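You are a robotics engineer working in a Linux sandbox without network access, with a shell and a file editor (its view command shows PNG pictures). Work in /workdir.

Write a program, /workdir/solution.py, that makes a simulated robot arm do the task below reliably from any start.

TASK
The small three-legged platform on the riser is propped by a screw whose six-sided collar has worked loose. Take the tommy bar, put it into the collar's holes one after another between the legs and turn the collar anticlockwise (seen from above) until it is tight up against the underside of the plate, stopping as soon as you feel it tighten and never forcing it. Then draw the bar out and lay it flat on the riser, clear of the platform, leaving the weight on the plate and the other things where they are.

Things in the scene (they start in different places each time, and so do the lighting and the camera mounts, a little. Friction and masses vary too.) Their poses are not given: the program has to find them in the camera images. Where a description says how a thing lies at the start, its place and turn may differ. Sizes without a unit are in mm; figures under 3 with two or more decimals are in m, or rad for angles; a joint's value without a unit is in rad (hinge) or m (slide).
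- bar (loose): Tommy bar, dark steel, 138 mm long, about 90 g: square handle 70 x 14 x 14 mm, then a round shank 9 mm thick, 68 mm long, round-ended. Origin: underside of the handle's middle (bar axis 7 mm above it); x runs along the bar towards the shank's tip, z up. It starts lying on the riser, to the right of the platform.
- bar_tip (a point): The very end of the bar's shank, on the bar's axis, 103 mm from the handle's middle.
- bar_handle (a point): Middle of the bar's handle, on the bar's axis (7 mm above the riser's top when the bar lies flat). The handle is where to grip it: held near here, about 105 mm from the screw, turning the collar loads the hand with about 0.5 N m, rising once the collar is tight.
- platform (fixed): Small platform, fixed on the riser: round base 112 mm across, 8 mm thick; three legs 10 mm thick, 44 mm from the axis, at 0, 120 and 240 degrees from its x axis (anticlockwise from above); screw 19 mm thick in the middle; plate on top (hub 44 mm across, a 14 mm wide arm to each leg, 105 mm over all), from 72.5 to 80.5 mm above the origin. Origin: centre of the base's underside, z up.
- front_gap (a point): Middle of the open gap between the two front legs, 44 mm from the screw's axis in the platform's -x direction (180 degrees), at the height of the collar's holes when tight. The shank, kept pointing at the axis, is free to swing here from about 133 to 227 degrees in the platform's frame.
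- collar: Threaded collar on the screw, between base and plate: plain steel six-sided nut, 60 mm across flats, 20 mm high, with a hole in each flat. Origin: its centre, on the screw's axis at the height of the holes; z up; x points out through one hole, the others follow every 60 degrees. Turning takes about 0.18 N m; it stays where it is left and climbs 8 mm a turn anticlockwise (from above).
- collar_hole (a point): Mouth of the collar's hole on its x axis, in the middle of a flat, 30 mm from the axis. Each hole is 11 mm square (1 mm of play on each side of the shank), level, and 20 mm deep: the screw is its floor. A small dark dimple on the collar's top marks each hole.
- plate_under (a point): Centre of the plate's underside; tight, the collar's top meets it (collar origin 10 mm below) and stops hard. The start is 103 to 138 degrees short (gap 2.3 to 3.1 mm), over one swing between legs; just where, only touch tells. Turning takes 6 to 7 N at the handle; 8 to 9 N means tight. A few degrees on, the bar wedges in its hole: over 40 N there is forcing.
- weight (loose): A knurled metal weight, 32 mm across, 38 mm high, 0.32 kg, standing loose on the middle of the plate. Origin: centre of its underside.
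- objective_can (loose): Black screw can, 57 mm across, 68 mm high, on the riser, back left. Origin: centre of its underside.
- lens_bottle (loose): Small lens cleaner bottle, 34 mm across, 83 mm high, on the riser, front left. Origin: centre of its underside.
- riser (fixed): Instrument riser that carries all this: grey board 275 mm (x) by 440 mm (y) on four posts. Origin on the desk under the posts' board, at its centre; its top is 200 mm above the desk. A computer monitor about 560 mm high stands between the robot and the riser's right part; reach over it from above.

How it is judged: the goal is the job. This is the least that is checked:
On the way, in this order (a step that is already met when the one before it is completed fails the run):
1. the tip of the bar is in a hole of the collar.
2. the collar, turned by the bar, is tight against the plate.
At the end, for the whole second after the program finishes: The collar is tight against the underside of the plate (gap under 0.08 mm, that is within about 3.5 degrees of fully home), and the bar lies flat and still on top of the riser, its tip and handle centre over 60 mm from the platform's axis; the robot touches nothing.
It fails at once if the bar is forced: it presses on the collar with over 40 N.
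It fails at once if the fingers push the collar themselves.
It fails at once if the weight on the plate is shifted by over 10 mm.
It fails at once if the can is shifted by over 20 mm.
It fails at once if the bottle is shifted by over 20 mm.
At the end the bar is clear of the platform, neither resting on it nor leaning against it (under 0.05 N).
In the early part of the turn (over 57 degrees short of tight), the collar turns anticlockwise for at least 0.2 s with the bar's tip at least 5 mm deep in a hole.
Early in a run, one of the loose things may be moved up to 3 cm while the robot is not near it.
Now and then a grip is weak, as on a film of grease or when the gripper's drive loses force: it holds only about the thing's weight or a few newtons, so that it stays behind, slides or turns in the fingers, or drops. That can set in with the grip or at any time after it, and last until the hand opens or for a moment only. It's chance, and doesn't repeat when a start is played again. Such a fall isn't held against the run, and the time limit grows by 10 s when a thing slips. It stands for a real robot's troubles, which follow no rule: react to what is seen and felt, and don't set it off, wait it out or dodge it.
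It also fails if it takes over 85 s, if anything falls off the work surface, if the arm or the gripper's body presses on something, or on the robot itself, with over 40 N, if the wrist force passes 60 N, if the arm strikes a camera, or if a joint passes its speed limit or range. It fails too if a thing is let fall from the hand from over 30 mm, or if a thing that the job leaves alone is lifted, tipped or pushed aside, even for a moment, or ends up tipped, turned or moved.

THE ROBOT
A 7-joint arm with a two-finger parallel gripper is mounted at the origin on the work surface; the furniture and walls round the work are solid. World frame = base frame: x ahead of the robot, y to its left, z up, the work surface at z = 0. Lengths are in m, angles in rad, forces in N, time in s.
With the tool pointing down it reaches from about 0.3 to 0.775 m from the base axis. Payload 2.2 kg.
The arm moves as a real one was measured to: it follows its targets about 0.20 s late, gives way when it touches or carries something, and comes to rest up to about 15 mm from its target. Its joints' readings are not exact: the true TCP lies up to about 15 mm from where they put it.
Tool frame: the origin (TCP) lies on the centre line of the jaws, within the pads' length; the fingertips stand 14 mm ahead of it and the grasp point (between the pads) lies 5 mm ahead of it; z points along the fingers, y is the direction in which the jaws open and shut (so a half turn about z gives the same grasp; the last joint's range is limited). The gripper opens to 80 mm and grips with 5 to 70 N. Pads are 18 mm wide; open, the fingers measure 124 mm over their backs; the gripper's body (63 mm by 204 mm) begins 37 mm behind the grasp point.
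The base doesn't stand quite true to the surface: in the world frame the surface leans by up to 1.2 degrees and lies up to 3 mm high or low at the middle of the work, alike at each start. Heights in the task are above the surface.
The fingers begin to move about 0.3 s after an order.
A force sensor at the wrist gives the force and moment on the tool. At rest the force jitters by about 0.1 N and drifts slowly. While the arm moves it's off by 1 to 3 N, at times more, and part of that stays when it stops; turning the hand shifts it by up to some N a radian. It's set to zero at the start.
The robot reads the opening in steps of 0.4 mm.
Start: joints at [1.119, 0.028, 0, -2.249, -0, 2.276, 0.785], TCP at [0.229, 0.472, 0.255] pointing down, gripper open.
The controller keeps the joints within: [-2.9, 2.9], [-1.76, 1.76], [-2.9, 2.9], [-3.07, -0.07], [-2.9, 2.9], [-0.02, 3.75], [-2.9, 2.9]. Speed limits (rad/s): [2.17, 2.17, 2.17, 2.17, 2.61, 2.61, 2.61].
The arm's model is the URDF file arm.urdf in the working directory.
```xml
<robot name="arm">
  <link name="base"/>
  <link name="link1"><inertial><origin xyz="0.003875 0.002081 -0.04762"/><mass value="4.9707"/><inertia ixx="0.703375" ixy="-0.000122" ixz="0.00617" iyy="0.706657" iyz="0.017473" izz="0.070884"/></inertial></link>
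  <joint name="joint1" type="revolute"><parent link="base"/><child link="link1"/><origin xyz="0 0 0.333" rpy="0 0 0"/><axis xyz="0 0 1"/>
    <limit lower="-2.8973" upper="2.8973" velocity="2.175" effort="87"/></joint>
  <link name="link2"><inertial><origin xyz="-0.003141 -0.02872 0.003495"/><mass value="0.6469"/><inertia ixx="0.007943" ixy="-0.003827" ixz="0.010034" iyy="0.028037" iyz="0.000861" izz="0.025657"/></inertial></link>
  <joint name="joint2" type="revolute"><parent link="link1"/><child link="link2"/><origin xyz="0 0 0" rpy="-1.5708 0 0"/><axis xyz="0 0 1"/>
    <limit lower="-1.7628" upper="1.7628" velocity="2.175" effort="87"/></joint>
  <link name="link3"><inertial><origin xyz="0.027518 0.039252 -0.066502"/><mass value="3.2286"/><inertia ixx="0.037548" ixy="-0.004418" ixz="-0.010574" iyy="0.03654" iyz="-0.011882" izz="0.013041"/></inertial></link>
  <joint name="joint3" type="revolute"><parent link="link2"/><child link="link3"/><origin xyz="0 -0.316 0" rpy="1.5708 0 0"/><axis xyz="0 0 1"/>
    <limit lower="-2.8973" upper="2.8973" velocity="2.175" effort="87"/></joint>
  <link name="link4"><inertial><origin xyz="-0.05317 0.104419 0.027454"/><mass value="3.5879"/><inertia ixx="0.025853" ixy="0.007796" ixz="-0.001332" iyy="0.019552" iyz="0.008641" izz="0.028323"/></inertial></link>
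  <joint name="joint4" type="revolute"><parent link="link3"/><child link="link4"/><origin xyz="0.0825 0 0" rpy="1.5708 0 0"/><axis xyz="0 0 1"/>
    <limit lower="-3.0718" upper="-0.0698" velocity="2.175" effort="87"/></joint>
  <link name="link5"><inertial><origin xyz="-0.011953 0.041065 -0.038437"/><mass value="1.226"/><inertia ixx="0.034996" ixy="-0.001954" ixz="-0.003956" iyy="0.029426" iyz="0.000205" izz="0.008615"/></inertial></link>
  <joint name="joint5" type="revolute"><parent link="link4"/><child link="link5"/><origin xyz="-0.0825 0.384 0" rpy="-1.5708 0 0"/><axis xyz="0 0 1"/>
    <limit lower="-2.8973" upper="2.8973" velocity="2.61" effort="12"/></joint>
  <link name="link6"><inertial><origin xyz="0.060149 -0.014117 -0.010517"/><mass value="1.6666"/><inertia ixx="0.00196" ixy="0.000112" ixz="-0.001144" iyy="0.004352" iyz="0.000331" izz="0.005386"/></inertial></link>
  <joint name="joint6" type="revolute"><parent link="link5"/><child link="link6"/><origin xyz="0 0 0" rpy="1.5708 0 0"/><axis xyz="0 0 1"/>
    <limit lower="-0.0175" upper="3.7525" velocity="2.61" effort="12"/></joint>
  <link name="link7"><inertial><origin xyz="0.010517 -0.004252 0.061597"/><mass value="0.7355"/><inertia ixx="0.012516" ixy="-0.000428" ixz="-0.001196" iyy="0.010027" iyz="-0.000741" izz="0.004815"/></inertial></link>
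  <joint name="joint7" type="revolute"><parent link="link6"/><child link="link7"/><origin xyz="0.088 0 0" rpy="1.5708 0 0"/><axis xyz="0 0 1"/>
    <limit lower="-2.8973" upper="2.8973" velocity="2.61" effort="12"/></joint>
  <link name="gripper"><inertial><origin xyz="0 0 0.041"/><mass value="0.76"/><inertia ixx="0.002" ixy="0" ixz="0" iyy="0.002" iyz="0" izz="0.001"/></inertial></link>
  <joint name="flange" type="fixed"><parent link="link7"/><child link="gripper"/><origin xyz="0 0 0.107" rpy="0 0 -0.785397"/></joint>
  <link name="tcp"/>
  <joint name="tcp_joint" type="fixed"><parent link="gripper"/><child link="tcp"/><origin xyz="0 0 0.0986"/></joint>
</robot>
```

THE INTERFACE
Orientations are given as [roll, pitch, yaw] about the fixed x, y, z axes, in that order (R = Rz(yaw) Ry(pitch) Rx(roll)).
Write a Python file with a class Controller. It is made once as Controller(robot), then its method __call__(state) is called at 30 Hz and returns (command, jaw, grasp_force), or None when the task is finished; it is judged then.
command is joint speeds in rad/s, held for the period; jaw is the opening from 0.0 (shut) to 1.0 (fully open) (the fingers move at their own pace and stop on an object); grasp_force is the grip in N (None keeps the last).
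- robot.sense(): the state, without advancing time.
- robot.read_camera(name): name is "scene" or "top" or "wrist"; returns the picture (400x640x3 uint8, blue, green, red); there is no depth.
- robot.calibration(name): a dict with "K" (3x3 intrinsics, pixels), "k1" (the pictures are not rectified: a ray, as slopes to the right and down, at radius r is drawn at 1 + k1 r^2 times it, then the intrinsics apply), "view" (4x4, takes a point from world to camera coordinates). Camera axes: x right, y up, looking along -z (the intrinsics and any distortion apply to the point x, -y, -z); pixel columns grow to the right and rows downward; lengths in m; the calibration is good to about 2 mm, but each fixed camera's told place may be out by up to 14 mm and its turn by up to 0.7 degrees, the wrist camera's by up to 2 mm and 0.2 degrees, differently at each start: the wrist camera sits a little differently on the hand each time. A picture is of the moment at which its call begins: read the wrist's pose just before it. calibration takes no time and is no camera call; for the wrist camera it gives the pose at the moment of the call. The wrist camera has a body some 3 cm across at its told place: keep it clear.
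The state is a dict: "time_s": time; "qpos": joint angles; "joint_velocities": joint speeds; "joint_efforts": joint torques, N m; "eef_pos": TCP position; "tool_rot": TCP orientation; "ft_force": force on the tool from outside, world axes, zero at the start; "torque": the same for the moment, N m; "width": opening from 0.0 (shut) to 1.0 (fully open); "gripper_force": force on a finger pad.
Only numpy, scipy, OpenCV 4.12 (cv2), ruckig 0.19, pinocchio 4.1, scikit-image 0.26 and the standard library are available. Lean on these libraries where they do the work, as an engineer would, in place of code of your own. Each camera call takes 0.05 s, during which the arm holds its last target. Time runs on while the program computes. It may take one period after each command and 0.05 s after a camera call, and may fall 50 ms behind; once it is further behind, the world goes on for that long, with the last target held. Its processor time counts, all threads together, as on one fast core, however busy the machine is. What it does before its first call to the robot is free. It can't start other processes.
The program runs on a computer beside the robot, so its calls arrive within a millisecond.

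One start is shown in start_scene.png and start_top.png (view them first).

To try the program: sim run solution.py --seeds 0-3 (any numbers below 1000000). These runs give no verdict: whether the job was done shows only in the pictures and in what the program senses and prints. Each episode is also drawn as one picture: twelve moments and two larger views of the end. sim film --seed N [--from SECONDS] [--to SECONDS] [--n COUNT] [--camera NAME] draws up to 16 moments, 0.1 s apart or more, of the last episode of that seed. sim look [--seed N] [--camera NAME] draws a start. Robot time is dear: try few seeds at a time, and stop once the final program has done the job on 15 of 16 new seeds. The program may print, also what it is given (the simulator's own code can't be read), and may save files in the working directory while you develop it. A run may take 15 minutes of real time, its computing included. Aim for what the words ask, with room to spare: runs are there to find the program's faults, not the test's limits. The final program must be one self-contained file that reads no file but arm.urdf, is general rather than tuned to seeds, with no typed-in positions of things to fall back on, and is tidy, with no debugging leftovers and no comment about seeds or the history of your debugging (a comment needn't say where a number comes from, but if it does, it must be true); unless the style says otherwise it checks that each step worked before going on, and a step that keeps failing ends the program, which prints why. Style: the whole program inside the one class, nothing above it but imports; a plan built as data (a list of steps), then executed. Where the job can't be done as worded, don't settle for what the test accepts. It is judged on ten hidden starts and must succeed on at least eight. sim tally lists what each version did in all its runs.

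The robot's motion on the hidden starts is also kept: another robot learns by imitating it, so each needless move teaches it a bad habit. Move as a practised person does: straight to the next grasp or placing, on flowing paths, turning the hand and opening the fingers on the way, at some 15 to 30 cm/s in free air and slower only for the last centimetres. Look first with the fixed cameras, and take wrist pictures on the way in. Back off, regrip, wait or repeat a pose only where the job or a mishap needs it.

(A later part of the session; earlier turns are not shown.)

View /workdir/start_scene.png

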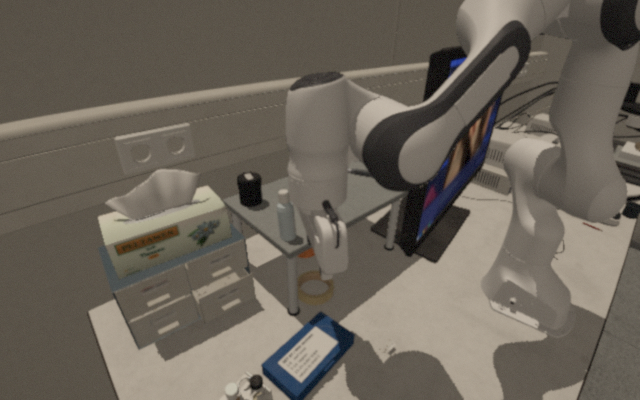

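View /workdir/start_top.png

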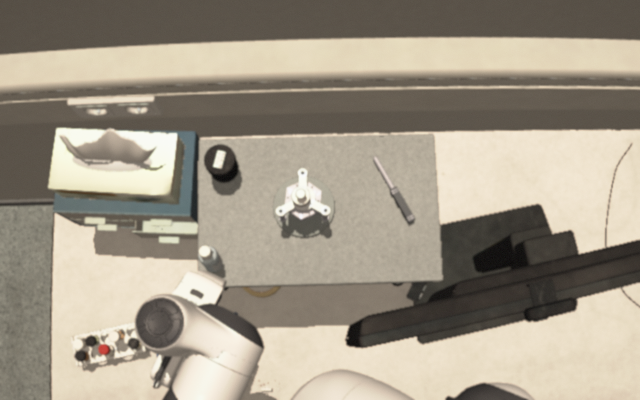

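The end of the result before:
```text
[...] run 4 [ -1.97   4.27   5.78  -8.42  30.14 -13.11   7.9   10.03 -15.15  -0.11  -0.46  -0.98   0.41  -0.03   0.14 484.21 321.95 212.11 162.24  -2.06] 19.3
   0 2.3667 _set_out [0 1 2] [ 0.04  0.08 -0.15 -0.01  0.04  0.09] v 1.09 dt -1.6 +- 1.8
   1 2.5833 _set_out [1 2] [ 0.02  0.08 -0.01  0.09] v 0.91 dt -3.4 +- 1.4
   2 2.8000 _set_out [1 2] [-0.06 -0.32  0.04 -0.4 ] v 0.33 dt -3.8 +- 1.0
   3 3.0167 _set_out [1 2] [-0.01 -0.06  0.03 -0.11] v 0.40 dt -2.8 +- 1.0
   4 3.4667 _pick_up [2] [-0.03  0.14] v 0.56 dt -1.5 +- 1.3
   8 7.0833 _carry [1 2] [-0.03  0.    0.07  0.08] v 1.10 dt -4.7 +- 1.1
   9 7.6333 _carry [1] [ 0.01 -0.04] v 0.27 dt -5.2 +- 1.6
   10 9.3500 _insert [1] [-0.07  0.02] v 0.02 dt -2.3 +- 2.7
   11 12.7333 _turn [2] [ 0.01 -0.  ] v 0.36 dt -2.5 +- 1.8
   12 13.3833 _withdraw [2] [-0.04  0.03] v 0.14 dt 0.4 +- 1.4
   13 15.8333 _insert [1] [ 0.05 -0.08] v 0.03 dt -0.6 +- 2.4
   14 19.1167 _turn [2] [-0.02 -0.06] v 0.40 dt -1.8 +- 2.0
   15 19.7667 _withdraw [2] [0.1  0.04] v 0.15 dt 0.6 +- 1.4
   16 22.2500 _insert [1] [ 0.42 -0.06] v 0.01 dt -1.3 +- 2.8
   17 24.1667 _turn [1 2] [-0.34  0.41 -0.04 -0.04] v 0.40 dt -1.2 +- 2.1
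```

```bash
cd /workdir && cat > dev/a19.py <<'E'
from dev.a11 import *
np.set_printoptions(precision=2,suppress=True,linewidth=200)
for n in (2,4):
    c,W,log=mk(n)
    for p in W[:12]:
        T=pin.SE3(np.diag([1.,-1,-1,1])@p['c']['view'])*c._hand(p['st']['qpos'],np.zeros(19))*c.wrist_mount
        print(n,round(p['st']['time_s'],4),pin.log6(T).vector*1e3)
E
python -m dev.a19; python -m dev.a16 3 "[8,9,10,11,12,13,15,17]"
```

```text
2 2.5667 [ 0. -0.  0. -0. -0.  0.]
2 2.7833 [ 0. -0.  0. -0. -0.  0.]
2 3.0 [ 0.   -0.    0.   -0.01 -0.   -0.  ]
2 3.2167 [ 0.   -0.    0.   -0.   -0.01  0.  ]
2 3.4667 [ 0. -0.  0. -0. -0. -0.]
2 4.15 [ 0.01 -0.    0.   -0.   -0.    0.  ]
2 5.7833 [ 0.   -0.    0.   -0.01 -0.01  0.01]
2 6.2333 [ 0. -0.  0. -0.  0.  0.]
2 7.3167 [ 0.   -0.    0.   -0.01 -0.   -0.  ]
2 7.8667 [ 0.    0.    0.   -0.01  0.    0.  ]
2 9.55 [ 0.    0.    0.01 -0.01  0.01  0.  ]
2 12.9 [ 0. -0. -0. -0. -0.  0.]
4 2.3667 [-0.   -0.    0.01 -0.01  0.   -0.01]
4 2.5833 [-0.   -0.    0.   -0.01  0.   -0.01]
4 2.8 [-0.   -0.    0.   -0.01  0.   -0.01]
4 3.0167 [-0.   -0.    0.01 -0.01  0.   -0.01]
4 3.4667 [-0.   -0.    0.   -0.01  0.   -0.01]
4 4.15 [-0.   -0.    0.   -0.    0.   -0.01]
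4 5.3833 [-0.   -0.    0.01 -0.01  0.   -0.01]
4 5.8333 [-0.   -0.    0.   -0.   -0.   -0.01]
4 7.0833 [-0.   -0.    0.   -0.01  0.01 -0.01]
4 7.6333 [-0.   -0.    0.   -0.01  0.   -0.  ]
4 9.35 [-0.    0.    0.01 -0.02  0.01 -0.01]
4 12.7333 [-0.   -0.    0.   -0.    0.01 -0.01]
```

View /workdir/dev/w.png

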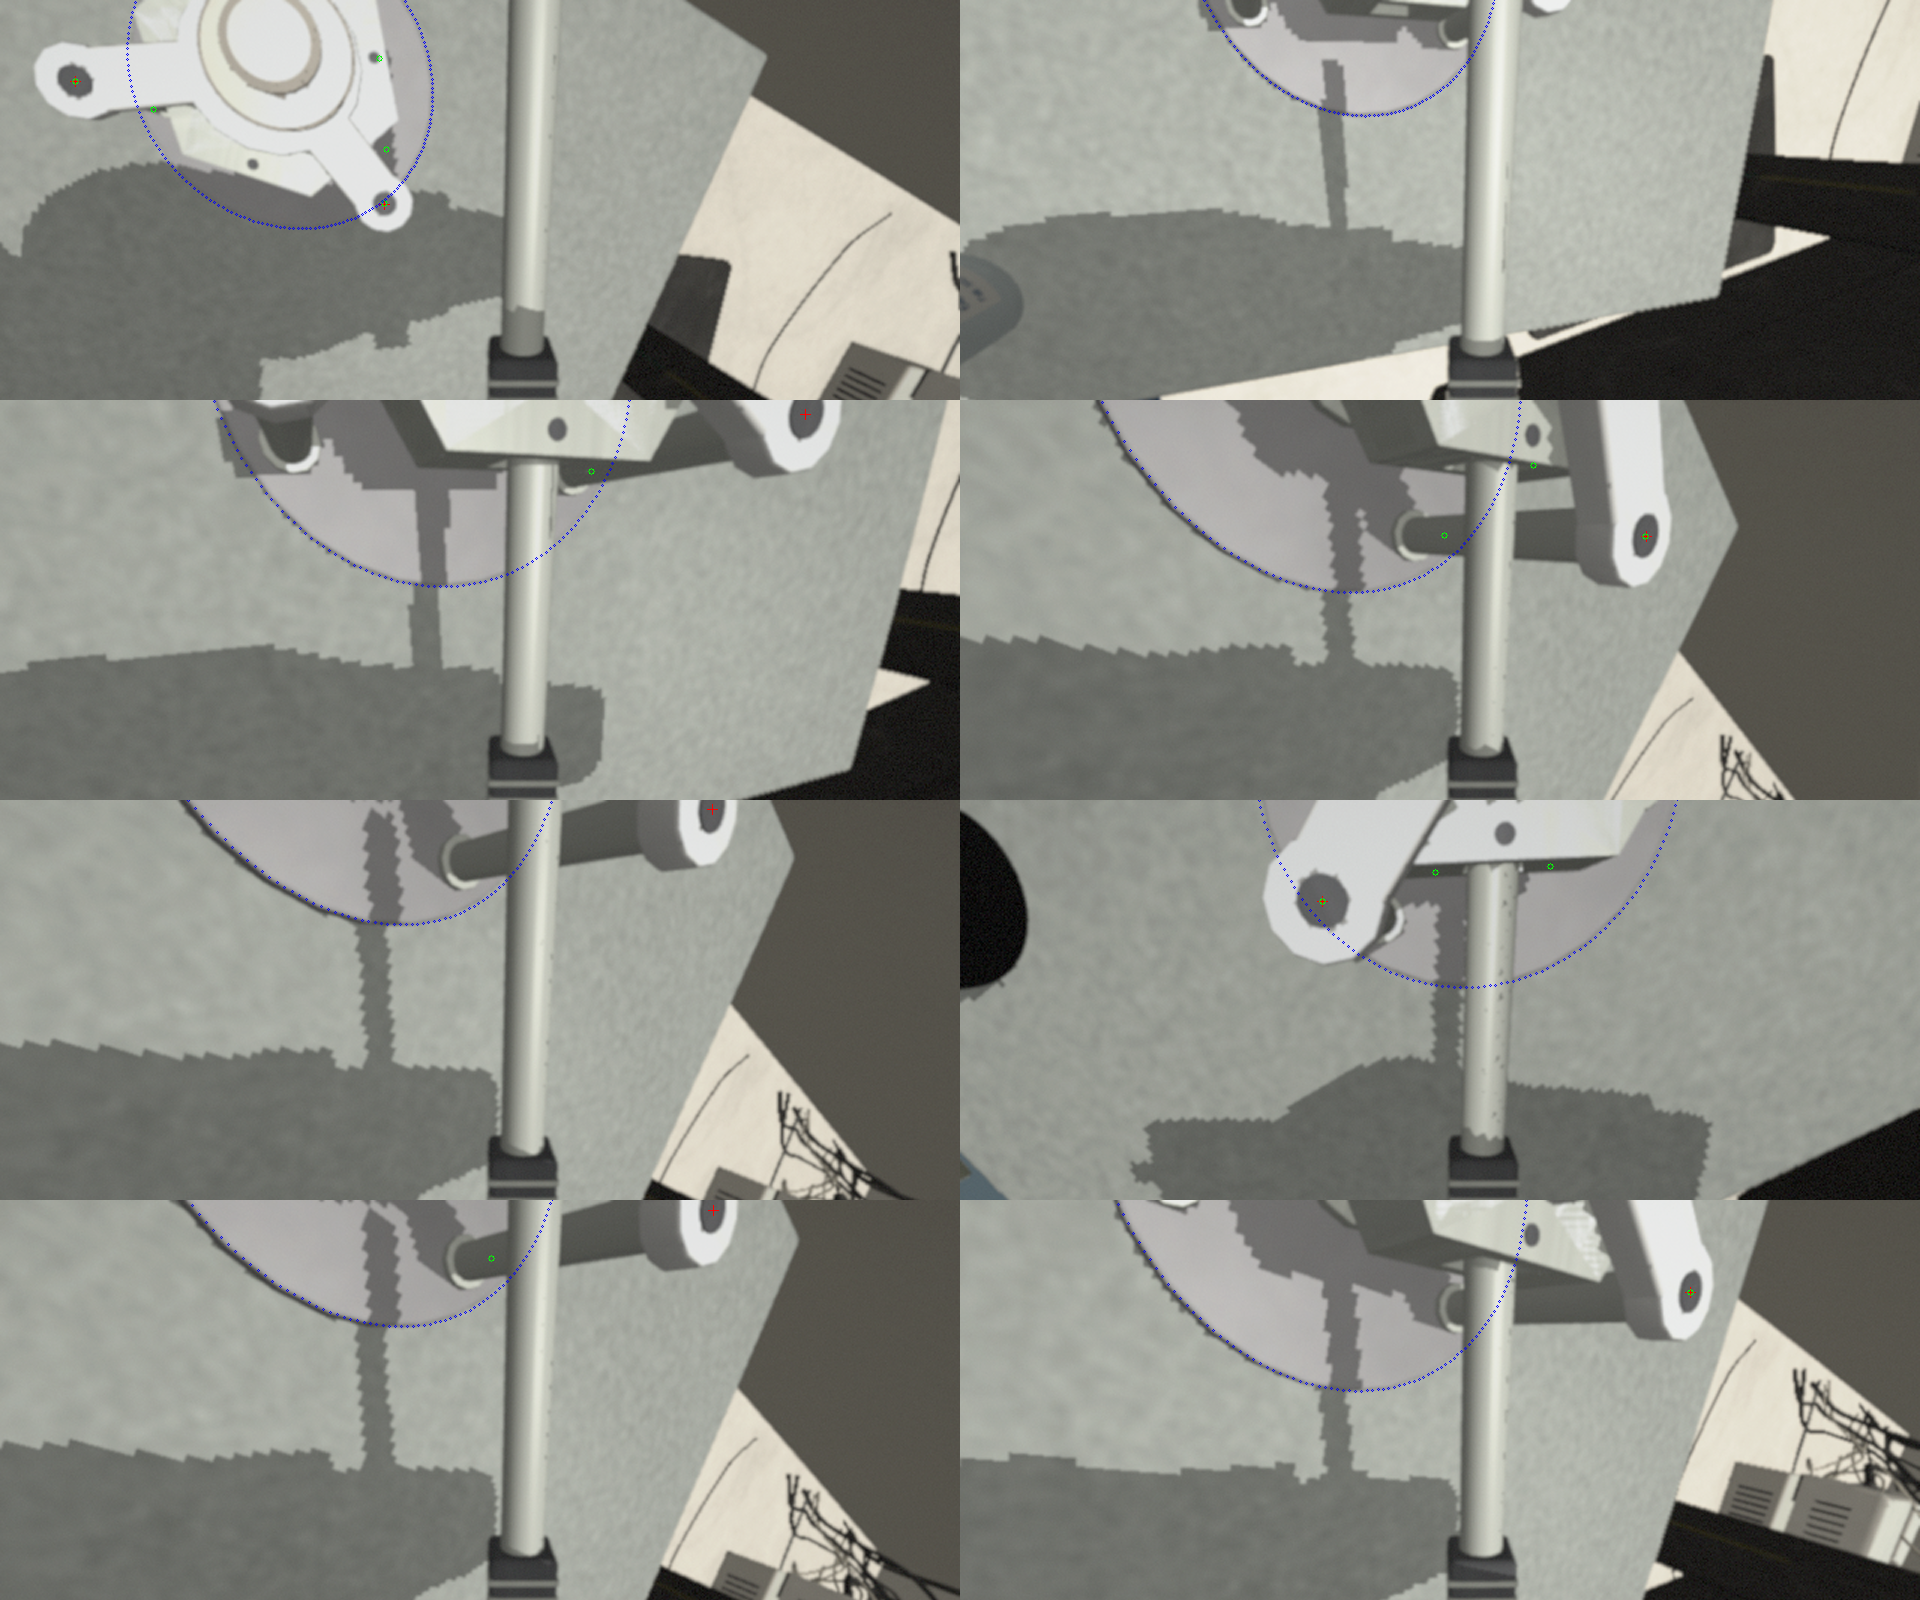

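```bash
cd /workdir && cat > dev/a20.py <<'E'
exec(open('dev/a17.py').read().split('mode=')[0])
N=len(runs);no=[len(r[2]) for r in runs]
def unpack(x):
    arm=x[:9]*.02;per=x[9:9+19*N].reshape(N,19);t=np.split(x[9+19*N:],np.cumsum(no)[:-1]);return arm,per,t
for vary in (1e-6,.002):
  s=np.repeat([vary,1e-6,.0012,.002,.02,.02,.04],[7,2,3,3,2,1,1])
  def res(x):
    arm,per,t=unpack(x);out=[]
    for (n,c,obs,cal0),pp,tt in zip(runs,per,t):
        cal=np.r_[arm,np.zeros(6),cal0[15:]]+s*pp
        for (i,p,L,px),d in zip(obs,tt):
            st=p['st'];q=st['qpos']+(-.002+.0022*d)*st['joint_velocities']
            out.append(c._project(p['v']._replace(from_work=c._wrist_from_work(q,cal)),c._leg_heads(cal)[L])-px)
    return np.vstack(out).ravel()
  f=least_squares(lambda x:np.r_[x,(lambda r:r/(1+(r/2)**2)**.25)(res(x)/.15)],np.zeros(9+19*N+sum(no)),max_nfev=25)
  arm,per,t=unpack(f.x);sd=np.sqrt(np.diag(np.linalg.inv(f.jac.T@f.jac)))[:9]*20;print(f.cost,arm*1e3,sd,np.median(abs(res(f.x))))
  for r,pp in zip(runs,per):
    cal=np.r_[arm,np.zeros(6),r[3][15:]]+s*pp;print('  ',cal*1e3,'world',1e3*pin.exp3(np.r_[cal[7:9],0]).T@cal[15:18])
E
python -m dev.a20 - 0 1 2 3 4
```

```text
121.91395285546213 [ -5.32   2.24   7.12  -7.26  29.08 -12.58   8.57  12.67 -13.58] [10.4   0.41  1.28  0.53  0.42  0.74  0.92  1.06  1.2 ] 0.060600615407253144
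   [  -5.32    2.24    7.12   -7.26   29.08  -12.58    8.57   12.67  -13.58   -0.31   -1.7    -1.32   -2.37    0.66    1.06  477.09  258.58  212.18 -147.64] world [479.91 261.21 202.39]
   [  -5.32    2.24    7.12   -7.26   29.08  -12.58    8.57   12.67  -13.58    0.21   -1.86   -0.54   -3.12    0.62    0.99  477.58  258.73  211.35 -148.01] world [480.38 261.35 201.55]
   [  -5.32    2.24    7.12   -7.26   29.08  -12.58    8.57   12.67  -13.58    0.93   -1.53   -0.96    1.07   -0.17   -0.76  441.71  226.8   211.07 -118.43] world [444.51 229.42 202.16]
   [ -5.32   2.24   7.12  -7.26  29.08 -12.58   8.57  12.67 -13.58  -1.29  -1.04   0.02  -2.79  -0.78  -0.75 470.23 248.88 211.18 -82.69] world [473.04 251.5  201.6 ]
   [ -5.32   2.24   7.12  -7.26  29.08 -12.58   8.57  12.67 -13.58  -0.17  -0.43  -0.99   1.94   0.31  -0.46 485.74 319.72 211.5  159.56] world [488.54 322.34 200.82]
115.37388634168452 [ -5.4    2.6    7.15  -7.26  29.03 -12.42   8.55  12.43 -14.12] [10.42  1.03  1.67  1.05  1.04  1.19  1.28  1.12  1.36] 0.05392638157037766
   [  -5.41    2.07    8.02   -6.71   29.01  -12.29    9.13   12.43  -14.12   -0.34   -1.71   -1.36   -1.9     0.81    0.58  476.99  258.82  212.04 -147.35] world [479.91 261.4  202.05]
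   [  -5.41    1.76    7.76   -5.98   29.12  -12.5     9.08   12.43  -14.12    0.21   -1.89   -0.5    -2.26    1.12    0.52  477.53  259.37  211.31 -146.96] world [480.44 261.93 201.3 ]
   [  -5.44    2.71    7.03   -6.92   28.79  -12.3     8.24   12.43  -14.12    0.97   -1.52   -0.8     1.33   -0.52   -0.32  441.65  226.86  211.25 -118.48] world [444.57 229.43 202.15]
   [ -5.34   2.94   5.94  -8.57  28.55 -12.51   8.08  12.43 -14.12  -1.39  -0.95   0.02  -1.97  -1.78  -0.47 469.88 248.21 211.86 -83.79] world [472.8  250.78 202.1 ]
   [ -5.43   3.53   7.06  -8.21  29.99 -12.63   8.33  12.43 -14.12  -0.13  -0.44  -1.09   0.52  -0.21  -0.22 485.65 319.57 211.79 158.92] world [488.57 322.13 200.92]
```

```bash
cd /workdir && cp solution.py dev/v4.py && cat > dev/e1.py <<'E'
from dev.ed import Ed
e=Ed()
e.rep("from scipy.optimize import least_squares","from scipy.optimize import approx_fprime")
e.between('    """Tightens the platform','    class Mishap','''    """Tightens the platform's collar with the tommy bar and lays the bar down again.

    The plan is a list of steps; each is a generator that yields one command per period. A step moves the arm by
    adding smooth strokes, which may overlap, to these coordinates:
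        aim, heading, back   the bar points along heading at the point aim, with its tip short of it by back
        lean, pitch          the hand's roll about the bar, and how far the tip is raised
        hold                 the tip's place, pitch and yaw in the TCP's frame
        elbow                0 for the start posture, 1 for the elbow swung out round the monitor's left end
        arm                  the joint offsets and the riser's lean that are allowed for
    Places are in the work frame, which is the world frame turned to be level with the riser.
    """

''')
e.rep('''    View = namedtuple("View", "grey K k1 from_work")
''','''    View = namedtuple("View", "grey K k1 from_work")
    Sighting = namedtuple("Sighting", "jacobian wanted drift")
''')
e.between("    GRIP_FORCE = 70.0","    CARRY_HEIGHT","    GRIP_FORCE, LIGHT_GRIP = 70.0, 5.0\n")
e.rep("TIP_OUT, TIP_IN = 0.040, 0.015","TIP_OUT, TIP_IN, TIP_HOME = 0.040, 0.015, 0.0105")
e.rep("    SHOULDER_OUT = np","    HAND_MOMENT = np.array([0.11, 0.03, 1.78])  # its weight times its centre's place from the sensor\n    SHOULDER_OUT = np")
e.rep('''    OFFSETS, LEAN, MOUNT, PLATFORM, YAW = slice(0, 7), slice(7, 9), slice(9, 15), slice(15, 18), 18
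''','''    # The calibration: joint offsets, riser's lean, wrist camera's misplacement, platform's place and turn.
    OFFSETS, LEAN, MOUNT, PLATFORM, YAW = slice(0, 7), slice(7, 9), slice(9, 15), slice(15, 18), 18
    ARM_ERRORS = np.array([0, 0.002, 0.007, -0.007, 0.029, -0.0125, 0.0085, 0.0126, -0.0136])  # first guess
    SPREAD = np.repeat([0.004, 0.004, 0.0012, 0.002, 0.012, 0.004, 0.04], [7, 2, 3, 3, 2, 1, 1])
    PIXEL_NOISE, PICTURE_AGE = 0.25, 0.002
''')
e.rep("        self.dbg = best[0]\n","");e.rep("        self.dbg_stripe = score.max()\n","");e.rep("        self.dbg = match.max()\n","")
e.rep('''    def _find_can(self, view, near, half):
        image, seen, to_work''','''    def _find_can(self, view, near, half):
        """The can, as a disc that is black all round."""
        image, _, to_work''')
e.between("    def _hand(self, q, cal):","    def _wrist_from_work",'''    def _level(self, cal):
        """The work frame from the world frame: a small turn about the platform."""
        turn = pin.exp3(np.r_[cal[self.LEAN], 0])
        return pin.SE3(turn, self.top_axis - turn @ self.top_axis)

    def _hand(self, q, cal):
        """The true pose of the TCP for the joint readings q."""
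        pin.forwardKinematics(self.model, self.data, q + cal[self.OFFSETS])
        return self._level(cal) * pin.updateFramePlacement(self.model, self.data, self.tcp)

''')
e.between("    def _look(self):","    def _hole_height",'''    def _look(self):
        """A wrist picture, taken without stopping."""
        yield from self._tick(lead=0.035)
        self.state = self.robot.sense()
        self.seen_at = self.state["qpos"] - self.PICTURE_AGE * self.state["joint_velocities"]
        return self._picture("wrist", self._wrist_from_work(self.seen_at, self.cal))

    def _fit(self, sightings):
        """The calibration that best explains the sightings, and the last one's timing error, in standard deviations.

        Each picture may be a little early or late, and screw heads that fit badly count for little.
        """
        matrix = np.c_[np.vstack([s.jacobian for s in sightings]), block_diag(*(s.drift[:, None] for s in sightings))]
        wanted = np.concatenate([s.wanted for s in sightings])
        weights = np.ones(len(wanted))
        for _ in range(6):
            weighted = matrix.T * weights
            x = np.linalg.solve(weighted @ matrix + np.eye(matrix.shape[1]), weighted @ wanted)
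            weights = np.repeat(1 / (1 + ((matrix @ x - wanted).reshape(-1, 2) ** 2).sum(axis=1) / 3), 2)
        return x[:len(self.cal)], x[-1]

    def _calibrate(self, view):
        """Refines the calibration by the screw heads on the platform's legs.

        Returns the view with its pose corrected, or None if no screw heads are in it.
        """
        plate = self.axis + [0, 0, self.PLATE_TOP]
        heads = self._leg_heads(self.cal)
        if not self.sightings:
            found = self._find_legs(view, plate, 0.09, 0.0005)
            if found is None:
                return None
            heads += found[0] - plate
        spots = self._spots(view, heads.mean(axis=0), 0.06, 0.0005, 0.0053, 0.2)[0]
        gaps = np.linalg.norm(heads[:, None] - spots, axis=2)
        legs, nearest = np.nonzero(gaps < (0.004 if len(self.sightings) > 1 else 0.007))
        if len(set(legs)) != len(legs) or len(legs) < (1 if len(self.sightings) > 2 else 2):
            return None
        pixels = self._project(view, spots[nearest])

        def misfit(x):
            cal = self.prior + self.SPREAD * x
            moved = view._replace(from_work=self._wrist_from_work(self.seen_at, cal))
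            return (self._project(moved, self._leg_heads(cal)[legs]) - pixels).ravel() / self.PIXEL_NOISE

        motion = self.PICTURE_AGE * self.state["joint_velocities"]
        x = (self.cal - self.prior) / self.SPREAD
        for _ in range(2):
            jacobian = approx_fprime(x, misfit, 1e-4)
            drift = jacobian[:, self.OFFSETS] @ (motion / self.SPREAD[self.OFFSETS])
            sighting = self.Sighting(jacobian, jacobian @ x - misfit(x), drift)
            x, timing = self._fit([*self.sightings, sighting])
        self.sightings.append(sighting)
        self.cal = self.prior + self.SPREAD * x
        return view._replace(from_work=self._wrist_from_work(self.seen_at + timing * motion, self.cal))

''')
e.rep("from scipy.optimize","from scipy.linalg import block_diag\nfrom scipy.optimize")
e.rep("self.DIMPLE_RADIUS) < 0.0012]","self.DIMPLE_RADIUS) < 0.001]")
e.rep('''        level = pin.SE3(pin.exp3(-np.r_[course["arm"][self.LEAN], 0]), np.zeros(3))
''','''        to_world = self._level(course["arm"]).inverse()
''')
e.rep("self._solve(level * self._pose","self._solve(to_world * self._pose");e.rep("np.cross(level.act(point)","np.cross(to_world.act(point)")
e.between("        self.error = error","        if self.grip_width is None or",'''        yield command, self.opening / 0.08, self.grip_force
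        self._feel()

    def _feel(self):
        """Smooths the wrist's load, less the moment of the hand's own weight, and watches the grip."""
        own = np.cross(pin.rpy.rpyToMatrix(self.state["tool_rot"]) @ self.HAND_MOMENT, [0, 0, -1])
        self.load += 0.35 * (np.r_[self.state["ft_force"], self.state["torque"] - own] - self.load)
''')
e.rep('''            course[name] = course[name] - change * (1 - u ** 3 * (10 - 15 * u + 6 * u * u))
        return course
''','''            course[name] = course[name] - change * (1 - self._smooth(u))
        return course

    @staticmethod
    def _smooth(u):
        return u ** 3 * (10 - 15 * u + 6 * u * u)
''')
e.rep('''        """The TCP's pose: the bar aims along heading at the point aim, with its tip short of it by back."""''','''        """The TCP's pose for the coordinates c."""''')
e.between("    def _choose_grasp(self):","    def _at_hole",'''    def _bar_room(self, middle, heading):
        """The gap between the rim of the platform's base and a lying bar, placed from the platform's axis."""
        points = middle + np.outer(np.linspace(-0.035, self.HANDLE_TO_TIP, 15), self._ahead(heading))
        return np.linalg.norm(points[:, :2], axis=1).min() - self.BASE_RADIUS - self.BAR_HALF

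    def _choose_place(self, bar, holds, bar_room, fingers):
        """Coordinates that have the bar lie as near to the pose bar as leaves room for it, the hand and the arm.

        holds lists the holds to choose from, each with its cost; fingers gives the opening for a shift and a turn
        of the bar. Returns the coordinates and the opening.
        """
        middle, heading = bar
        balls = np.vstack(self._balls())
        options = itertools.product(holds, (0, -0.008, 0.008, -0.015, 0.015, -0.021), np.radians([0, 8, -8, 16]))
        options = [(cost + abs(aside) + 0.07 * abs(askew), hold, aside, askew) for (cost, hold), aside, askew in options]
        best = (np.inf, None)
        for effort, hold, aside, askew in sorted(options, key=lambda option: option[0]):
            if effort > best[0]:
                break
            ahead = self.HANDLE_TO_TIP - hold[0]
            point = middle + ahead * self._ahead(heading) + aside * self._ahead(heading + np.pi / 2)
            place, opening = self._over(self.axis + point, heading + askew, hold), fingers(aside, askew)
            pose = self._pose(place)
            room = self._hand_room(pose, opening, balls)
            gap = self._bar_room(point - ahead * self._ahead(heading + askew), heading + askew)
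            cost = effort + 20 * max(0.007 - room, 0) + 8 * max(bar_room - gap, 0)
            if cost < best[0]:
                cost += 3 * max(0.012 - self._monitor_room(pose), 0)
            if cost < best[0]:
                best = cost, (place, opening, room)
        place, opening, room = best[1]
        if room < 0 or self._monitor_room(self._pose(place)) < -0.015:
            raise self.Mishap("there is no room for the hand at the bar's place")
        return place, opening

    def _choose_grasp(self):
        """A grip near the bar's balance point. If the hand is aside or askew, the fingers slide the bar to it."""
        holds = [(1.6 * behind, self._hold_at(self.GRIP_AHEAD - behind)) for behind in (0, 0.008, 0.016, 0.026)]
        return self._choose_place(self.bar, holds, min(self._bar_room(*self.bar), 0.002),
                                  lambda aside, askew: min(0.04 + 2 * abs(aside) + 0.02 * abs(askew), 0.08))

''')
e.rep("LEG_RADIUS, PLATE_TOP = 0.044, 0.0805","BASE_RADIUS, LEG_RADIUS, PLATE_TOP = 0.056, 0.044, 0.0805")
e.rep('''lean, fine[first], fine[last], room))
        _, self.lean, self.first_heading, self.last_heading, self.dbg_room = best''','''lean, fine[first], fine[last]))
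        _, self.lean, self.first_heading, self.last_heading = best''')
e.between("        for bow in np.outer(","        self._move(duration / 2, delay, aim",'''        enough = min(0.014, self._monitor_room(self._pose(end)), self._monitor_room(self._pose(start))) - 0.001
        for bow in np.outer((0, 0.012, 0.024, 0.036, 0.048), [1, 0, 0]):
            rooms = []
            for u in np.linspace(0.3, 0.7, 7):
                c = {name: start[name] + self._smooth(u) * (end[name] - start[name]) for name in start}
                c["aim"] = c["aim"] + self._smooth(1 - abs(2 * u - 1)) * bow
                rooms.append(self._monitor_room(self._pose(c)))
            if min(rooms) > enough:
                break
''')
e.between("    def _survey(self):","        view = self._picture",'''    def _survey(self):
        """Finds the things with the top camera."""
''')
e.between("        self.cal = np.r_[np.zeros(15)","        bar = self._find_bar",'''        self.top_axis = np.r_[found[0][:2], self.RISER_TOP]
        self.cal = self.prior = np.r_[self.ARM_ERRORS, np.zeros(6), self.top_axis, found[1]]
''')
e.between("        self.loose = {}\n","    def _see_loose_things",'''        self._see_loose_things(view)
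        self._take_over_arm()
        yield from self._tick()

    def _take_over_arm(self):
        """Starts the coordinates and the servo from where the arm stands."""
        self.state = self.robot.sense()
        q, hold = self.state["qpos"], self._hold_at(self.GRIP_AHEAD)
        told = pin.SE3(pin.rpy.rpyToMatrix(self.state["tool_rot"]), self.state["eef_pos"])
        self.wrist_mount = (self._told_pose("wrist") * told).inverse()
        self.goal = self._over(told.act(np.array([0, 0, hold[2]])), self.state["tool_rot"][2], hold)
        self.goal.update(elbow=0.0, arm=np.zeros(9))
        self.shoulder_start, self.target = q[:2], q
        self.history, self.period = deque([(self.now - self.DT, q)], 8), self.DT

''')
e.rep('''        self.tight = False
        self.script''','''        self.posture = np.r_[self.SHOULDER_OUT, 1.2, -2.3, 1.4, 1.3, 0]
        self.strokes, self.touching = [], False
        self.speed, self.sliding, self.trim, self.load = np.zeros(7), np.zeros(7), np.zeros(7), np.zeros(6)
        self.opening, self.grip_force, self.grip_width = 0.08, self.GRIP_FORCE, None
        self.sightings, self.dimples, self.loose, self.home = [], [], {}, None
        self.hole, self.turned, self.efforts, self.misses, self.tight = None, 0.0, [], 0, False
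        self.script''')
e.rep("        self._move(1.0, aim=self._raised(self.goal[\"aim\"], self.CARRY_HEIGHT + 0.02))\n        via","        self._move(1.0, aim=self._raised(self.goal[\"aim\"], self.CARRY_HEIGHT + 0.02), arm=self.cal[:9])\n        via")
e.rep("if self.sightings < 2:","if len(self.sightings) < 2:")
e.rep('''    def _pick_up(self):
''','''    def _reach(self):
        """Comes down astride the handle, looking at it on the way."""
''')
e.rep("self.home = dict(self.goal)","self.home = self.bar")
e.rep('''        yield from self._close()
        self._move(1.0, aim=self._raised(self.goal["aim"]))

    def _close(self):''','''
    def _grip(self):''')
e.rep('''    def _carry(self):
        heading = self._next_hole()
''','''    def _carry(self):
        """Lifts the bar and brings its tip before a hole."""
        heading = self._next_hole()
        self._move(1.0, aim=self._raised(self.goal["aim"]))
''')
e.between("        self.dimples = []\n        yield from self._check_hold()\n        if self._depth() < 0.011","    def _mouth",'''        self.dimples = []
        yield from self._check_hold()
        self._see_hole(np.radians(8))
        if self._depth() < 0.011:
            raise self.Mishap("the bar has not gone into the hole")
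        self.misses = 0

    def _note_hole(self, heading):
        """Takes note that the hole in use now has this heading."""
        self.turned += heading - self.hole
        self.hole, self.dimples = heading, [heading]

    def _see_hole(self, within):
        """Corrects the heading of the hole in use by the dimples just seen."""
        offs = self._wrap(np.array(self.dimples) - self.hole, self.HOLE_STEP)
        self._note_hole(self.hole + min(offs[np.abs(offs) < within], key=abs, default=0.0))

''')
e.rep("        start, turned, began = self.hole, self.turned, self.now\n","        began = self.now\n")
e.rep('''            self.hole = max(bearing - np.radians(3.5), self.hole)
            self.turned = turned + self.hole - start
            self.dimples = [self.hole]
''','''            self._note_hole(max(bearing - np.radians(3.5), self.hole))
''')
e.between("            self.dbg_turn = (","            stopped = (effort","")
e.between("        self.dbg_turn = None","        self._move(0.3, heading=self.hole + 0.02","")
e.between("        self.dimples = []\n        try:","    def _withdraw",'''        self.dimples = []
        yield from self._check_hold()
        self._see_hole(np.radians(8))
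        if stopped and self.turned < self.LEAST_TURN - np.radians(10):
            raise self.Mishap("the collar sticks before it can be tight")
        self.tight = stopped

''')
e.rep('''    def _change_hole(self):
        if self.turned > self.MOST_TURN + np.radians(25):
            raise self.Mishap("the collar turns on and on without tightening")
''','''    def _change_hole(self):
        if self.turned > self.MOST_TURN + np.radians(25):
            raise self.Impasse("the collar turns on and on without tightening")
''')
e.rep('''    View = namedtuple''','''    class Impasse(Mishap):
        """Trying again cannot help."""

    View = namedtuple''')
for m in ("the platform is not to be seen","the bar is not to be seen","the wrist camera has not found the platform","there is no room for the hand at the bar's place"):
    e.rep('self.Mishap("%s")'%m,'self.Impasse("%s")'%m)
e.between("    def _lay_down(self):","    # ------------------------------------------------------------------ steps after",'''    def _lay_down(self):
        """Lays the bar about where it lay at first, lets go and rises."""
        latest = self._latest()
        place, opening = self._choose_place(self.home, [(0, latest["hold"])], 0.014, lambda aside, askew: 0.034)
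        wait = 0.0
        if np.linalg.norm((self._pose(place).translation - self._pose(self.goal).translation)[:2]) > 0.03:
            self._move(0.8, aim=self._raised(self.goal["aim"]))
            wait = self._transfer(0.45, **{**place, **latest, "aim": self._raised(place["aim"])}) - 0.6 - self.now
        end = self._move(1.45, wait, **place)
        yield from self._until(end - 0.7)
        self.zero, self.touching = self.load.copy(), True
        while self.now < end - 0.15 or (self._tip().translation[2] > place["aim"][2] + 0.012 and self.now < end + 0.5):
            if self._felt(np.eye(3))[0, 2] > 3:
                self.grip_width, self.grip_force = None, self.LIGHT_GRIP
            yield from self._tick()
        self.grip_width, self.opening, self.touching = None, opening, False
        yield from self._until(self.now + 0.5)
        ahead = self.HANDLE_TO_TIP - place["hold"][0]
        self.bar = place["aim"] - ahead * self._ahead(place["heading"]) - self.axis, place["heading"]
        self.arrival = self._move(0.9, aim=self._raised(place["aim"], 0.09)) + 0.7
        yield from self._until(self.arrival - 0.7)

    def _check_end(self):
        if not self._see_bar((yield from self._look())) or self._bar_room(*self.bar) < 0.004:
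            raise self.Mishap("the bar does not lie flat and clear of the platform")
        print(f"Done: the collar is tight after {np.degrees(self.turned):.0f} degrees and the bar is laid down.")

''')
e.between("    def _regrip(self):",None,'''    def _let_go(self):
        self.opening, ordered = 0.032, self.now
        while self.width < 0.02 and self.now < ordered + 1:
            yield from self._tick()

    def _slid(self):
        """How far the bar is seen to have slid forward in the fingers."""
        self.dimples = []
        shift = self._shift_in_hand((yield from self._watch_platform()))
        self._see_hole(np.radians(20))
        return 0.0 if shift is None else shift[0]

    def _hanging(self, back):
        """The coordinates of a bar that hangs in the hole by itself."""
        return {**self._at_hole(self.hole, back, self._hole_height() + 0.003), "pitch": np.radians(7.5)}

    def _hang_up(self):
        """Pushes the slipping bar home and lowers its handle, held lightly, until the hole bears it."""
        slid = yield from self._slid()
        if self.width < 0.011:
            return
        if self._depth() + slid > 0.004:
            self.grip_force = self.LIGHT_GRIP
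            yield from self._until(self._move(0.7, **self._at_hole(self.hole, self.TIP_HOME + slid)))
            slid = yield from self._slid()
        if self._depth() + slid < 0.01:
            self.grip_force = self.GRIP_FORCE
            yield from self._until(self._move(0.7, back=self.TIP_OUT + max(slid, 0)) - 0.2)
            self.touching, self.hole = False, None
            raise self.Slip("the bar is loose in the fingers, outside the hole")
        yield from self._until(self._move(0.7, **self._hanging(self.TIP_HOME + slid)) - 0.2)

    def _regrip(self):
        """Takes a fresh hold of the bar that hangs in the hole, and levels it."""
        self.touching = False
        end = self._move(0.7, **self._hanging(self.TIP_HOME), hold=self._hold_at(self.GRIP_AHEAD))
        yield from self._until(end + 0.1)
        view = yield from self._look()
        shift = self._find_stripes(view, self._pose(self.goal) * self._held(self.goal["hold"]), 1, 0.025, 0.008)
        if shift is None:
            self.hole = None
            raise self.Slip("the bar does not hang in the hole")
        self.zero = self.load - [0, 0, self.BAR_WEIGHT, 0, 0, 0]
        yield from self._grip()
        self.touching = True
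        yield from self._until(self._move(0.7, **self._at_hole(self.hole, self.TIP_IN), **self._latest()))

    def _search(self):
        """Looks for the bar from above where the hand is, then where the top camera sees it, then at its first place."""
        self.opening, self.touching, self.hole = 0.05, False, None
        hold = self._hold_at(self.GRIP_AHEAD)
        yield from self._until(self._move(0.9, aim=self._raised(self.goal["aim"]), pitch=0.0, hold=hold))
        headings = np.radians(np.arange(0, 180, 6))
        for source in ("here", "top", "first"):
            hint = self.home or self.bar
            if source == "top":
                view = self._picture("top", self._told_pose("top") * pin.SE3(np.eye(3), self.top_axis - self.axis))
                found = self._find_bar(view, self.axis + [-0.04, -0.05, self.BAR_HALF], 0.2, headings, least=0.55)
                yield from self._tick()
                if found is None:
                    continue
                hint = found[0] - self.axis, found[1]
            if source != "here":
                above = self._over(self._raised(self.axis + hint[0]), np.clip(hint[1], -0.6, 0.8), hold)
                if self._monitor_room(self._pose(above)) < 0:
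                    continue
                yield from self._until(self._transfer(0.0, **above))
            view = yield from self._look()
            found = self._find_bar(view, self._under_camera(view, self.axis[2] + self.BAR_HALF), 0.13, headings)
            if found is not None and self._see_bar(view, (found[0] - self.axis, found[1])):
                return
        raise self.Impasse("the bar is not to be found on the riser")

    def _approach(self):
        grasp, self.opening = self._choose_grasp()
        self.arrival = self._transfer(0.0, **{**grasp, "aim": self._raised(grasp["aim"])}, arm=self.cal[:9]) + 0.4
        yield from self._tick()

    def _draw_clear(self):
        """Draws a bar that lies at the platform out from under the collar and the plate."""
        self._move(0.4, aim=self.goal["aim"] + [0, 0, 0.008])
        reach = np.linalg.norm((self._tip().translation - self.axis)[:2])
        yield from self._until(self._move(0.7, back=self.goal["back"] + max(self.BASE_RADIUS - reach, 0)) - 0.2)

    # ------------------------------------------------------------------ the plan

    def _plan(self, start):
        """The steps from the named start to the end of the job. Swings that prove needless are passed over."""
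        swing = [self._insert, self._turn, self._withdraw]
        ending = [self._lay_down, self._check_end]
        rest = [self._change_hole, *swing] * 4 + ending
        job = [self._reach, self._grip, self._carry, *swing, *rest]
        afresh = ending if self.tight else [self._lay_down, *job]
        return deque({
            "beginning": [self._survey, self._set_out, *job],
            "missed": [self._back_off, *swing, *rest],
            "weak on the riser": [self._let_go, self._grip, *self.after_grip],
            "slipped in the hole": [self._hang_up, self._let_go, self._regrip, self._turn, self._withdraw, *rest],
            "slipped in the hand": afresh,
            "lost": [self._search],
            "found": [self._check_end] if self.tight else [self._approach, *job],
            "found at the platform": [self._approach, self._reach, self._grip, self._draw_clear, *afresh],
        }[start])

    def _next_start(self, step, mishap):
        """Where to take the job up again after step has failed."""
        if self.hole is not None and not isinstance(mishap, self.Slip):
            return "missed"
        self.grip_width = None
        if self.hole is not None:
            return "slipped in the hole"
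        if self.opening == 0 and 0.011 < self.width < 0.022:
            return "weak on the riser" if step == self._grip else "slipped in the hand"
        return "lost"

    def _execute(self):
        plan, failures = self._plan("beginning"), Counter()
        tightening = (self._carry, self._change_hole, self._insert, self._turn)
        while plan:
            step = plan.popleft()
            if (step in tightening and self.tight) or (step == self._withdraw and self.hole is None):
                continue
            try:
                yield from step()
                if step == self._search:
                    plan = self._plan("found" if self._bar_room(*self.bar) > 0.004 else "found at the platform")
            except self.Mishap as mishap:
                failures[step] += 1
                hopeless = isinstance(mishap, self.Impasse) or failures[step] == self.MOST_FAILURES
                print(f"{step.__name__.strip('_')}: {mishap};", "giving up." if hopeless else "recovering.")
                if hopeless:
                    return
                self._brake()
                plan = self._plan(self._next_start(step, mishap), plan)
''')
e.rep("def _plan(self, start):","def _plan(self, start, left=()):");e.rep("*self.after_grip","*left")
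e.rep('''The steps from the named start to the end of the job. Swings that prove needless are passed over."""''','''The steps from the named start to the end of the job; left is what remains of the plan before."""''')
e.rep('''    def _execute(self):
''','''    def _execute(self):
        """Runs the plan, passing over the swings that prove needless and planning anew after a mishap."""
''')
e.rep("    MONITOR_HALF = 0.019\n","    BAR_WEIGHT = 0.9\n    MONITOR_HALF = 0.019\n")
e.rep('''    def _see_bar(self, view):
        """Finds the lying bar near its last place; the stripes on its handle then give its pose and height."""
        found = self._find_bar(view, self.axis + self.bar[0], 0.045, self.bar[1] + np.radians(np.arange(-28, 29, 4)))
        if found is None:
            return False
        middle, heading = found[0], self.bar[1] + self._wrap(found[1] - self.bar[1], np.pi)
''','''    def _see_bar(self, view, near=None):
        """Finds the lying bar near a pose, or its last; the stripes on its handle then give its pose and height."""
        middle, heading = near or self.bar
        found = self._find_bar(view, self.axis + middle, 0.045, heading + np.radians(np.arange(-28, 29, 4)))
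        if found is None:
            return False
        middle, heading = found[0], heading + self._wrap(found[1] - heading, np.pi)
''')
e.rep("        self.sightings, self.dimples, self.loose, self.home = [], [], {}, None\n        self.hole, self.turned,","        self.sightings, self.dimples, self.loose, self.home = [], [], {}, None\n        self.lean, self.hole, self.turned,");e.rep("self.tight = None, 0.0, [], 0, False","self.tight = 0.0, None, 0.0, [], 0, False")
e.save()
E
python -m dev.e1 && grep -n "dbg\|self.step\|self.error" solution.py; awk 'length>120{print FNR": "length}' solution.py
cat > dev/wrap.py <<'E'

import pickle, time, traceback, os
Base=Controller
class Rob:
    def __init__(s,r,c): s.r=r;s.c=c
    def __getattr__(s,k): return getattr(s.r,k)
    def read_camera(s,n):
        st=s.r.sense();cal=s.r.calibration(n);im=s.r.read_camera(n);c=s.c
        c.pics.append(dict(name=n,st=st,c=cal,im=im,cal=np.copy(getattr(c,'cal',0)),step=c.step,goal=dict(getattr(c,'goal',{})),bar=getattr(c,'bar',None)));return im
def frames(g):
    F={}
    while g is not None and g.gi_frame is not None: F[g.gi_code.co_name]=g.gi_frame.f_locals;g=g.gi_yieldfrom
    return F
class Controller(Base):
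    def __init__(s,r):
        s.pics=[];s.log=[];s.laststep=None;s.step='';s.cals=[];s.shifts=[];s.notes=[];s.steps=[];s.t0=0;Base.__init__(s,Rob(r,s))
    def _calibrate(s,v):
        a=s.cal;r=Base._calibrate(s,v)
        if r is not None:
            g=s.sightings[-1];s.cals.append('%.1f:%d/%.1f'%(s.now,len(g.wanted)//2,.25*np.abs(g.jacobian@((a-s.prior)/s.SPREAD)-g.wanted).max()))
        return r
    def _shift_in_hand(s,v):
        r=Base._shift_in_hand(s,v);s.shifts.append('%.1f:'%s.now+('None' if r is None else '%.2f,%.2f'%tuple(r[:2]*1e3)));return r
    def _see_hole(s,w):
        a=s.hole;n=len(s.dimples);Base._see_hole(s,w);s.notes.append('%.1f%+.1f/%d'%(np.degrees(a),np.degrees(s.hole-a),n))
    def _see_bar(s,v,near=None):
        r=Base._see_bar(s,v,near);print('   see_bar %.1f'%s.now,r,(s.bar[0]*1e3).round(1),round(np.degrees(s.bar[1]),1),'room %.0f'%(1e3*s._bar_room(*s.bar)));return r
    def __call__(s,st):
        if 'hook' in globals(): hook(s,st)
        try: c=Base.__call__(s,st)
        except Exception: print(traceback.format_exc());c=None
        F=frames(s.script)
        if len(F)>1: s.step=list(F)[1]
        if s.step!=s.laststep or c is None:
            s.laststep=s.step;s.t0=st['time_s'];s.steps.append('%.1f%s(%.0f)'%(st['time_s'],s.step,np.degrees(s.turned)))
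        if 'hook2' in globals() and c is not None: c=hook2(s,st,c)
        if c is not None:
            T=F.get('_turn');T=(s.now,T['bearing'],s.goal['heading'],T['force'],T['effort'],T['wedge'],T['moving'],T['ease']) if T and 'share' not in T and 'wedge' in T else None
            s.log.append(dict(st=st,cmd=c[0],err=F['_tick']['error'],course=F['_tick']['course'],tip=s._tip().homogeneous,axis=s.axis.copy(),turn=T,step=s.step,cal=s.cal.copy(),load=s.load.copy()))
        else:
            np.set_printoptions(precision=1,suppress=True,linewidth=200)
            print(*s.steps);print('shifts',*s.shifts);print('collar',*s.notes);print('hold',hasattr(s,'tip_in_camera') and 1e3*s._latest()['hold'],'cal',1e3*(s.cal-s.prior),1e3*s.axis);print('innov',*s.cals);print('swing',np.degrees([getattr(s,k,0) for k in('lean','first_heading','last_heading')]),'loose',{k:v*1e3 for k,v in s.loose.items()},'monitor',1e3*(s.monitor[0]+s.axis[:2]),1e2*s.monitor[1])
            n=len([f for f in os.listdir('/workdir/dev/runs')])
            pickle.dump((s.log,s.pics,(s.wrist_mount.homogeneous,s.top_axis)),open('/workdir/dev/runs/%03d.pkl'%n,'wb'));print('saved',n)
        return c
E
cat > dev/a21.py <<'E'
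# replay old runs' pictures through the new estimator
from dev.show import *
from solution import Controller
import time
np.set_printoptions(precision=1,suppress=True,linewidth=200)
for n in (1,2,3,4):
    log,pics,wm=load(n);c=Controller(None);c.wrist_mount=pin.SE3(wm);c0=log[0]['cal'];c.top_axis=c0[15:18].copy();c.cal=c.prior=np.r_[c.ARM_ERRORS,np.zeros(6),c0[15:]];out=[];H=[]
    for p in [p for p in pics if p['name']=='wrist'][:19]:
        if p['step'] in('_pick_up','_check_end'): continue
        c.state=p['st'];c.seen_at=p['st']['qpos']-.002*p['st']['joint_velocities'];a=c.cal;t=time.process_time()
        r=c._calibrate(c.View(cv2.cvtColor(p['im'],6).astype(np.float32),p['c']['K'],p['c']['k1'],c._wrist_from_work(c.seen_at,c.cal)));t=time.process_time()-t
        if r: g=c.sightings[-1];out.append('%.1f:%d/%.1f(%.0fms)'%(c.now,len(g.wanted)//2,.25*np.abs(g.jacobian@((a-c.prior)/c.SPREAD)-g.wanted).max(),t*1e3))
        if p['step']=='_insert' and not H: H=[p['st']['qpos'],a]
    rel=lambda cal:(c._wrist_from_work(H[0],cal)).act(cal[15:18]+[0,0,.06])
    print(n,*out);print('   ',1e3*(c.cal-c.prior),'error at first insertion',1e3*(rel(H[1])-rel(c.cal)))
E
python -m dev.a21
```

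```text
543: 121
869: 121
996: 121
1 2.6:3/18.3(12ms) 2.8:3/0.5(5ms) 3.0:3/0.5(4ms) 3.2:3/0.6(4ms) 6.8:2/2.0(4ms) 7.4:1/0.2(4ms) 9.1:2/0.7(4ms) 11.9:1/2.9(4ms) 12.5:1/0.7(4ms) 15.0:1/0.3(4ms) 18.4:1/0.1(4ms) 19.0:1/0.6(4ms) 21.5:1/0.2(4ms) 23.6:1/0.7(4ms) 24.2:1/0.6(4ms)
    [-0.3  0.  -0.5  1.2  0.5 -0.1  1.  -1.9  0.4  0.1 -1.8 -0.6 -1.9  0.7  0.2 -9.6  1.   1.9  9.4] error at first insertion [ 0.  -0.1 -0. ]
2 2.6:3/25.4(11ms) 2.8:3/1.1(4ms) 3.0:3/0.5(4ms) 3.2:3/0.3(4ms) 7.3:3/4.5(4ms) 7.9:1/0.2(4ms) 9.6:1/1.4(4ms) 12.9:1/0.8(4ms) 13.6:1/0.5(4ms) 16.0:1/0.1(4ms) 19.8:1/0.1(4ms) 20.5:1/0.1(5ms)
    [ -0.4  -0.1   1.5   1.4  -0.3   1.2  -0.3   1.7   1.    1.1  -1.6  -0.6   1.6  -0.1  -0.1 -12.6  -2.9   1.2   4. ] error at first insertion [ 0.2  0.3 -0.2]
3 2.6:3/11.5(10ms) 2.8:3/0.2(5ms) 3.0:3/0.3(5ms) 3.2:3/0.4(5ms) 6.7:2/2.2(4ms) 11.2:1/2.5(4ms) 14.3:1/2.2(4ms) 17.6:1/0.1(4ms) 20.7:1/0.1(4ms) 24.6:1/0.3(4ms)
    [ 0.4  0.6  1.  -0.  -0.3  1.  -0.8 -0.  -2.5 -1.5 -0.9 -0.1 -0.3 -0.8 -0.2 -1.1 -9.   1.3  8.4] error at first insertion [-0.1  0.  -0.2]
4 2.4:3/13.7(10ms) 2.6:2/0.5(4ms) 2.8:2/1.1(4ms) 3.0:2/0.6(4ms) 7.1:2/2.3(4ms) 7.6:1/1.1(4ms) 9.3:1/0.9(4ms) 12.7:1/1.0(4ms) 13.4:1/0.6(4ms) 15.8:1/0.2(4ms) 19.1:1/0.2(4ms) 19.8:1/0.4(4ms) 22.2:1/0.4(4ms) 24.2:2/1.2(4ms)
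    [-0.4  1.1 -0.7 -1.6  1.   0.3 -0.1  0.5 -0.3 -0.1 -0.5 -0.3  0.4 -0.3 -0.  -2.4  5.9  0.7  2.3] error at first insertion [0.1 0.1 0.2]
```

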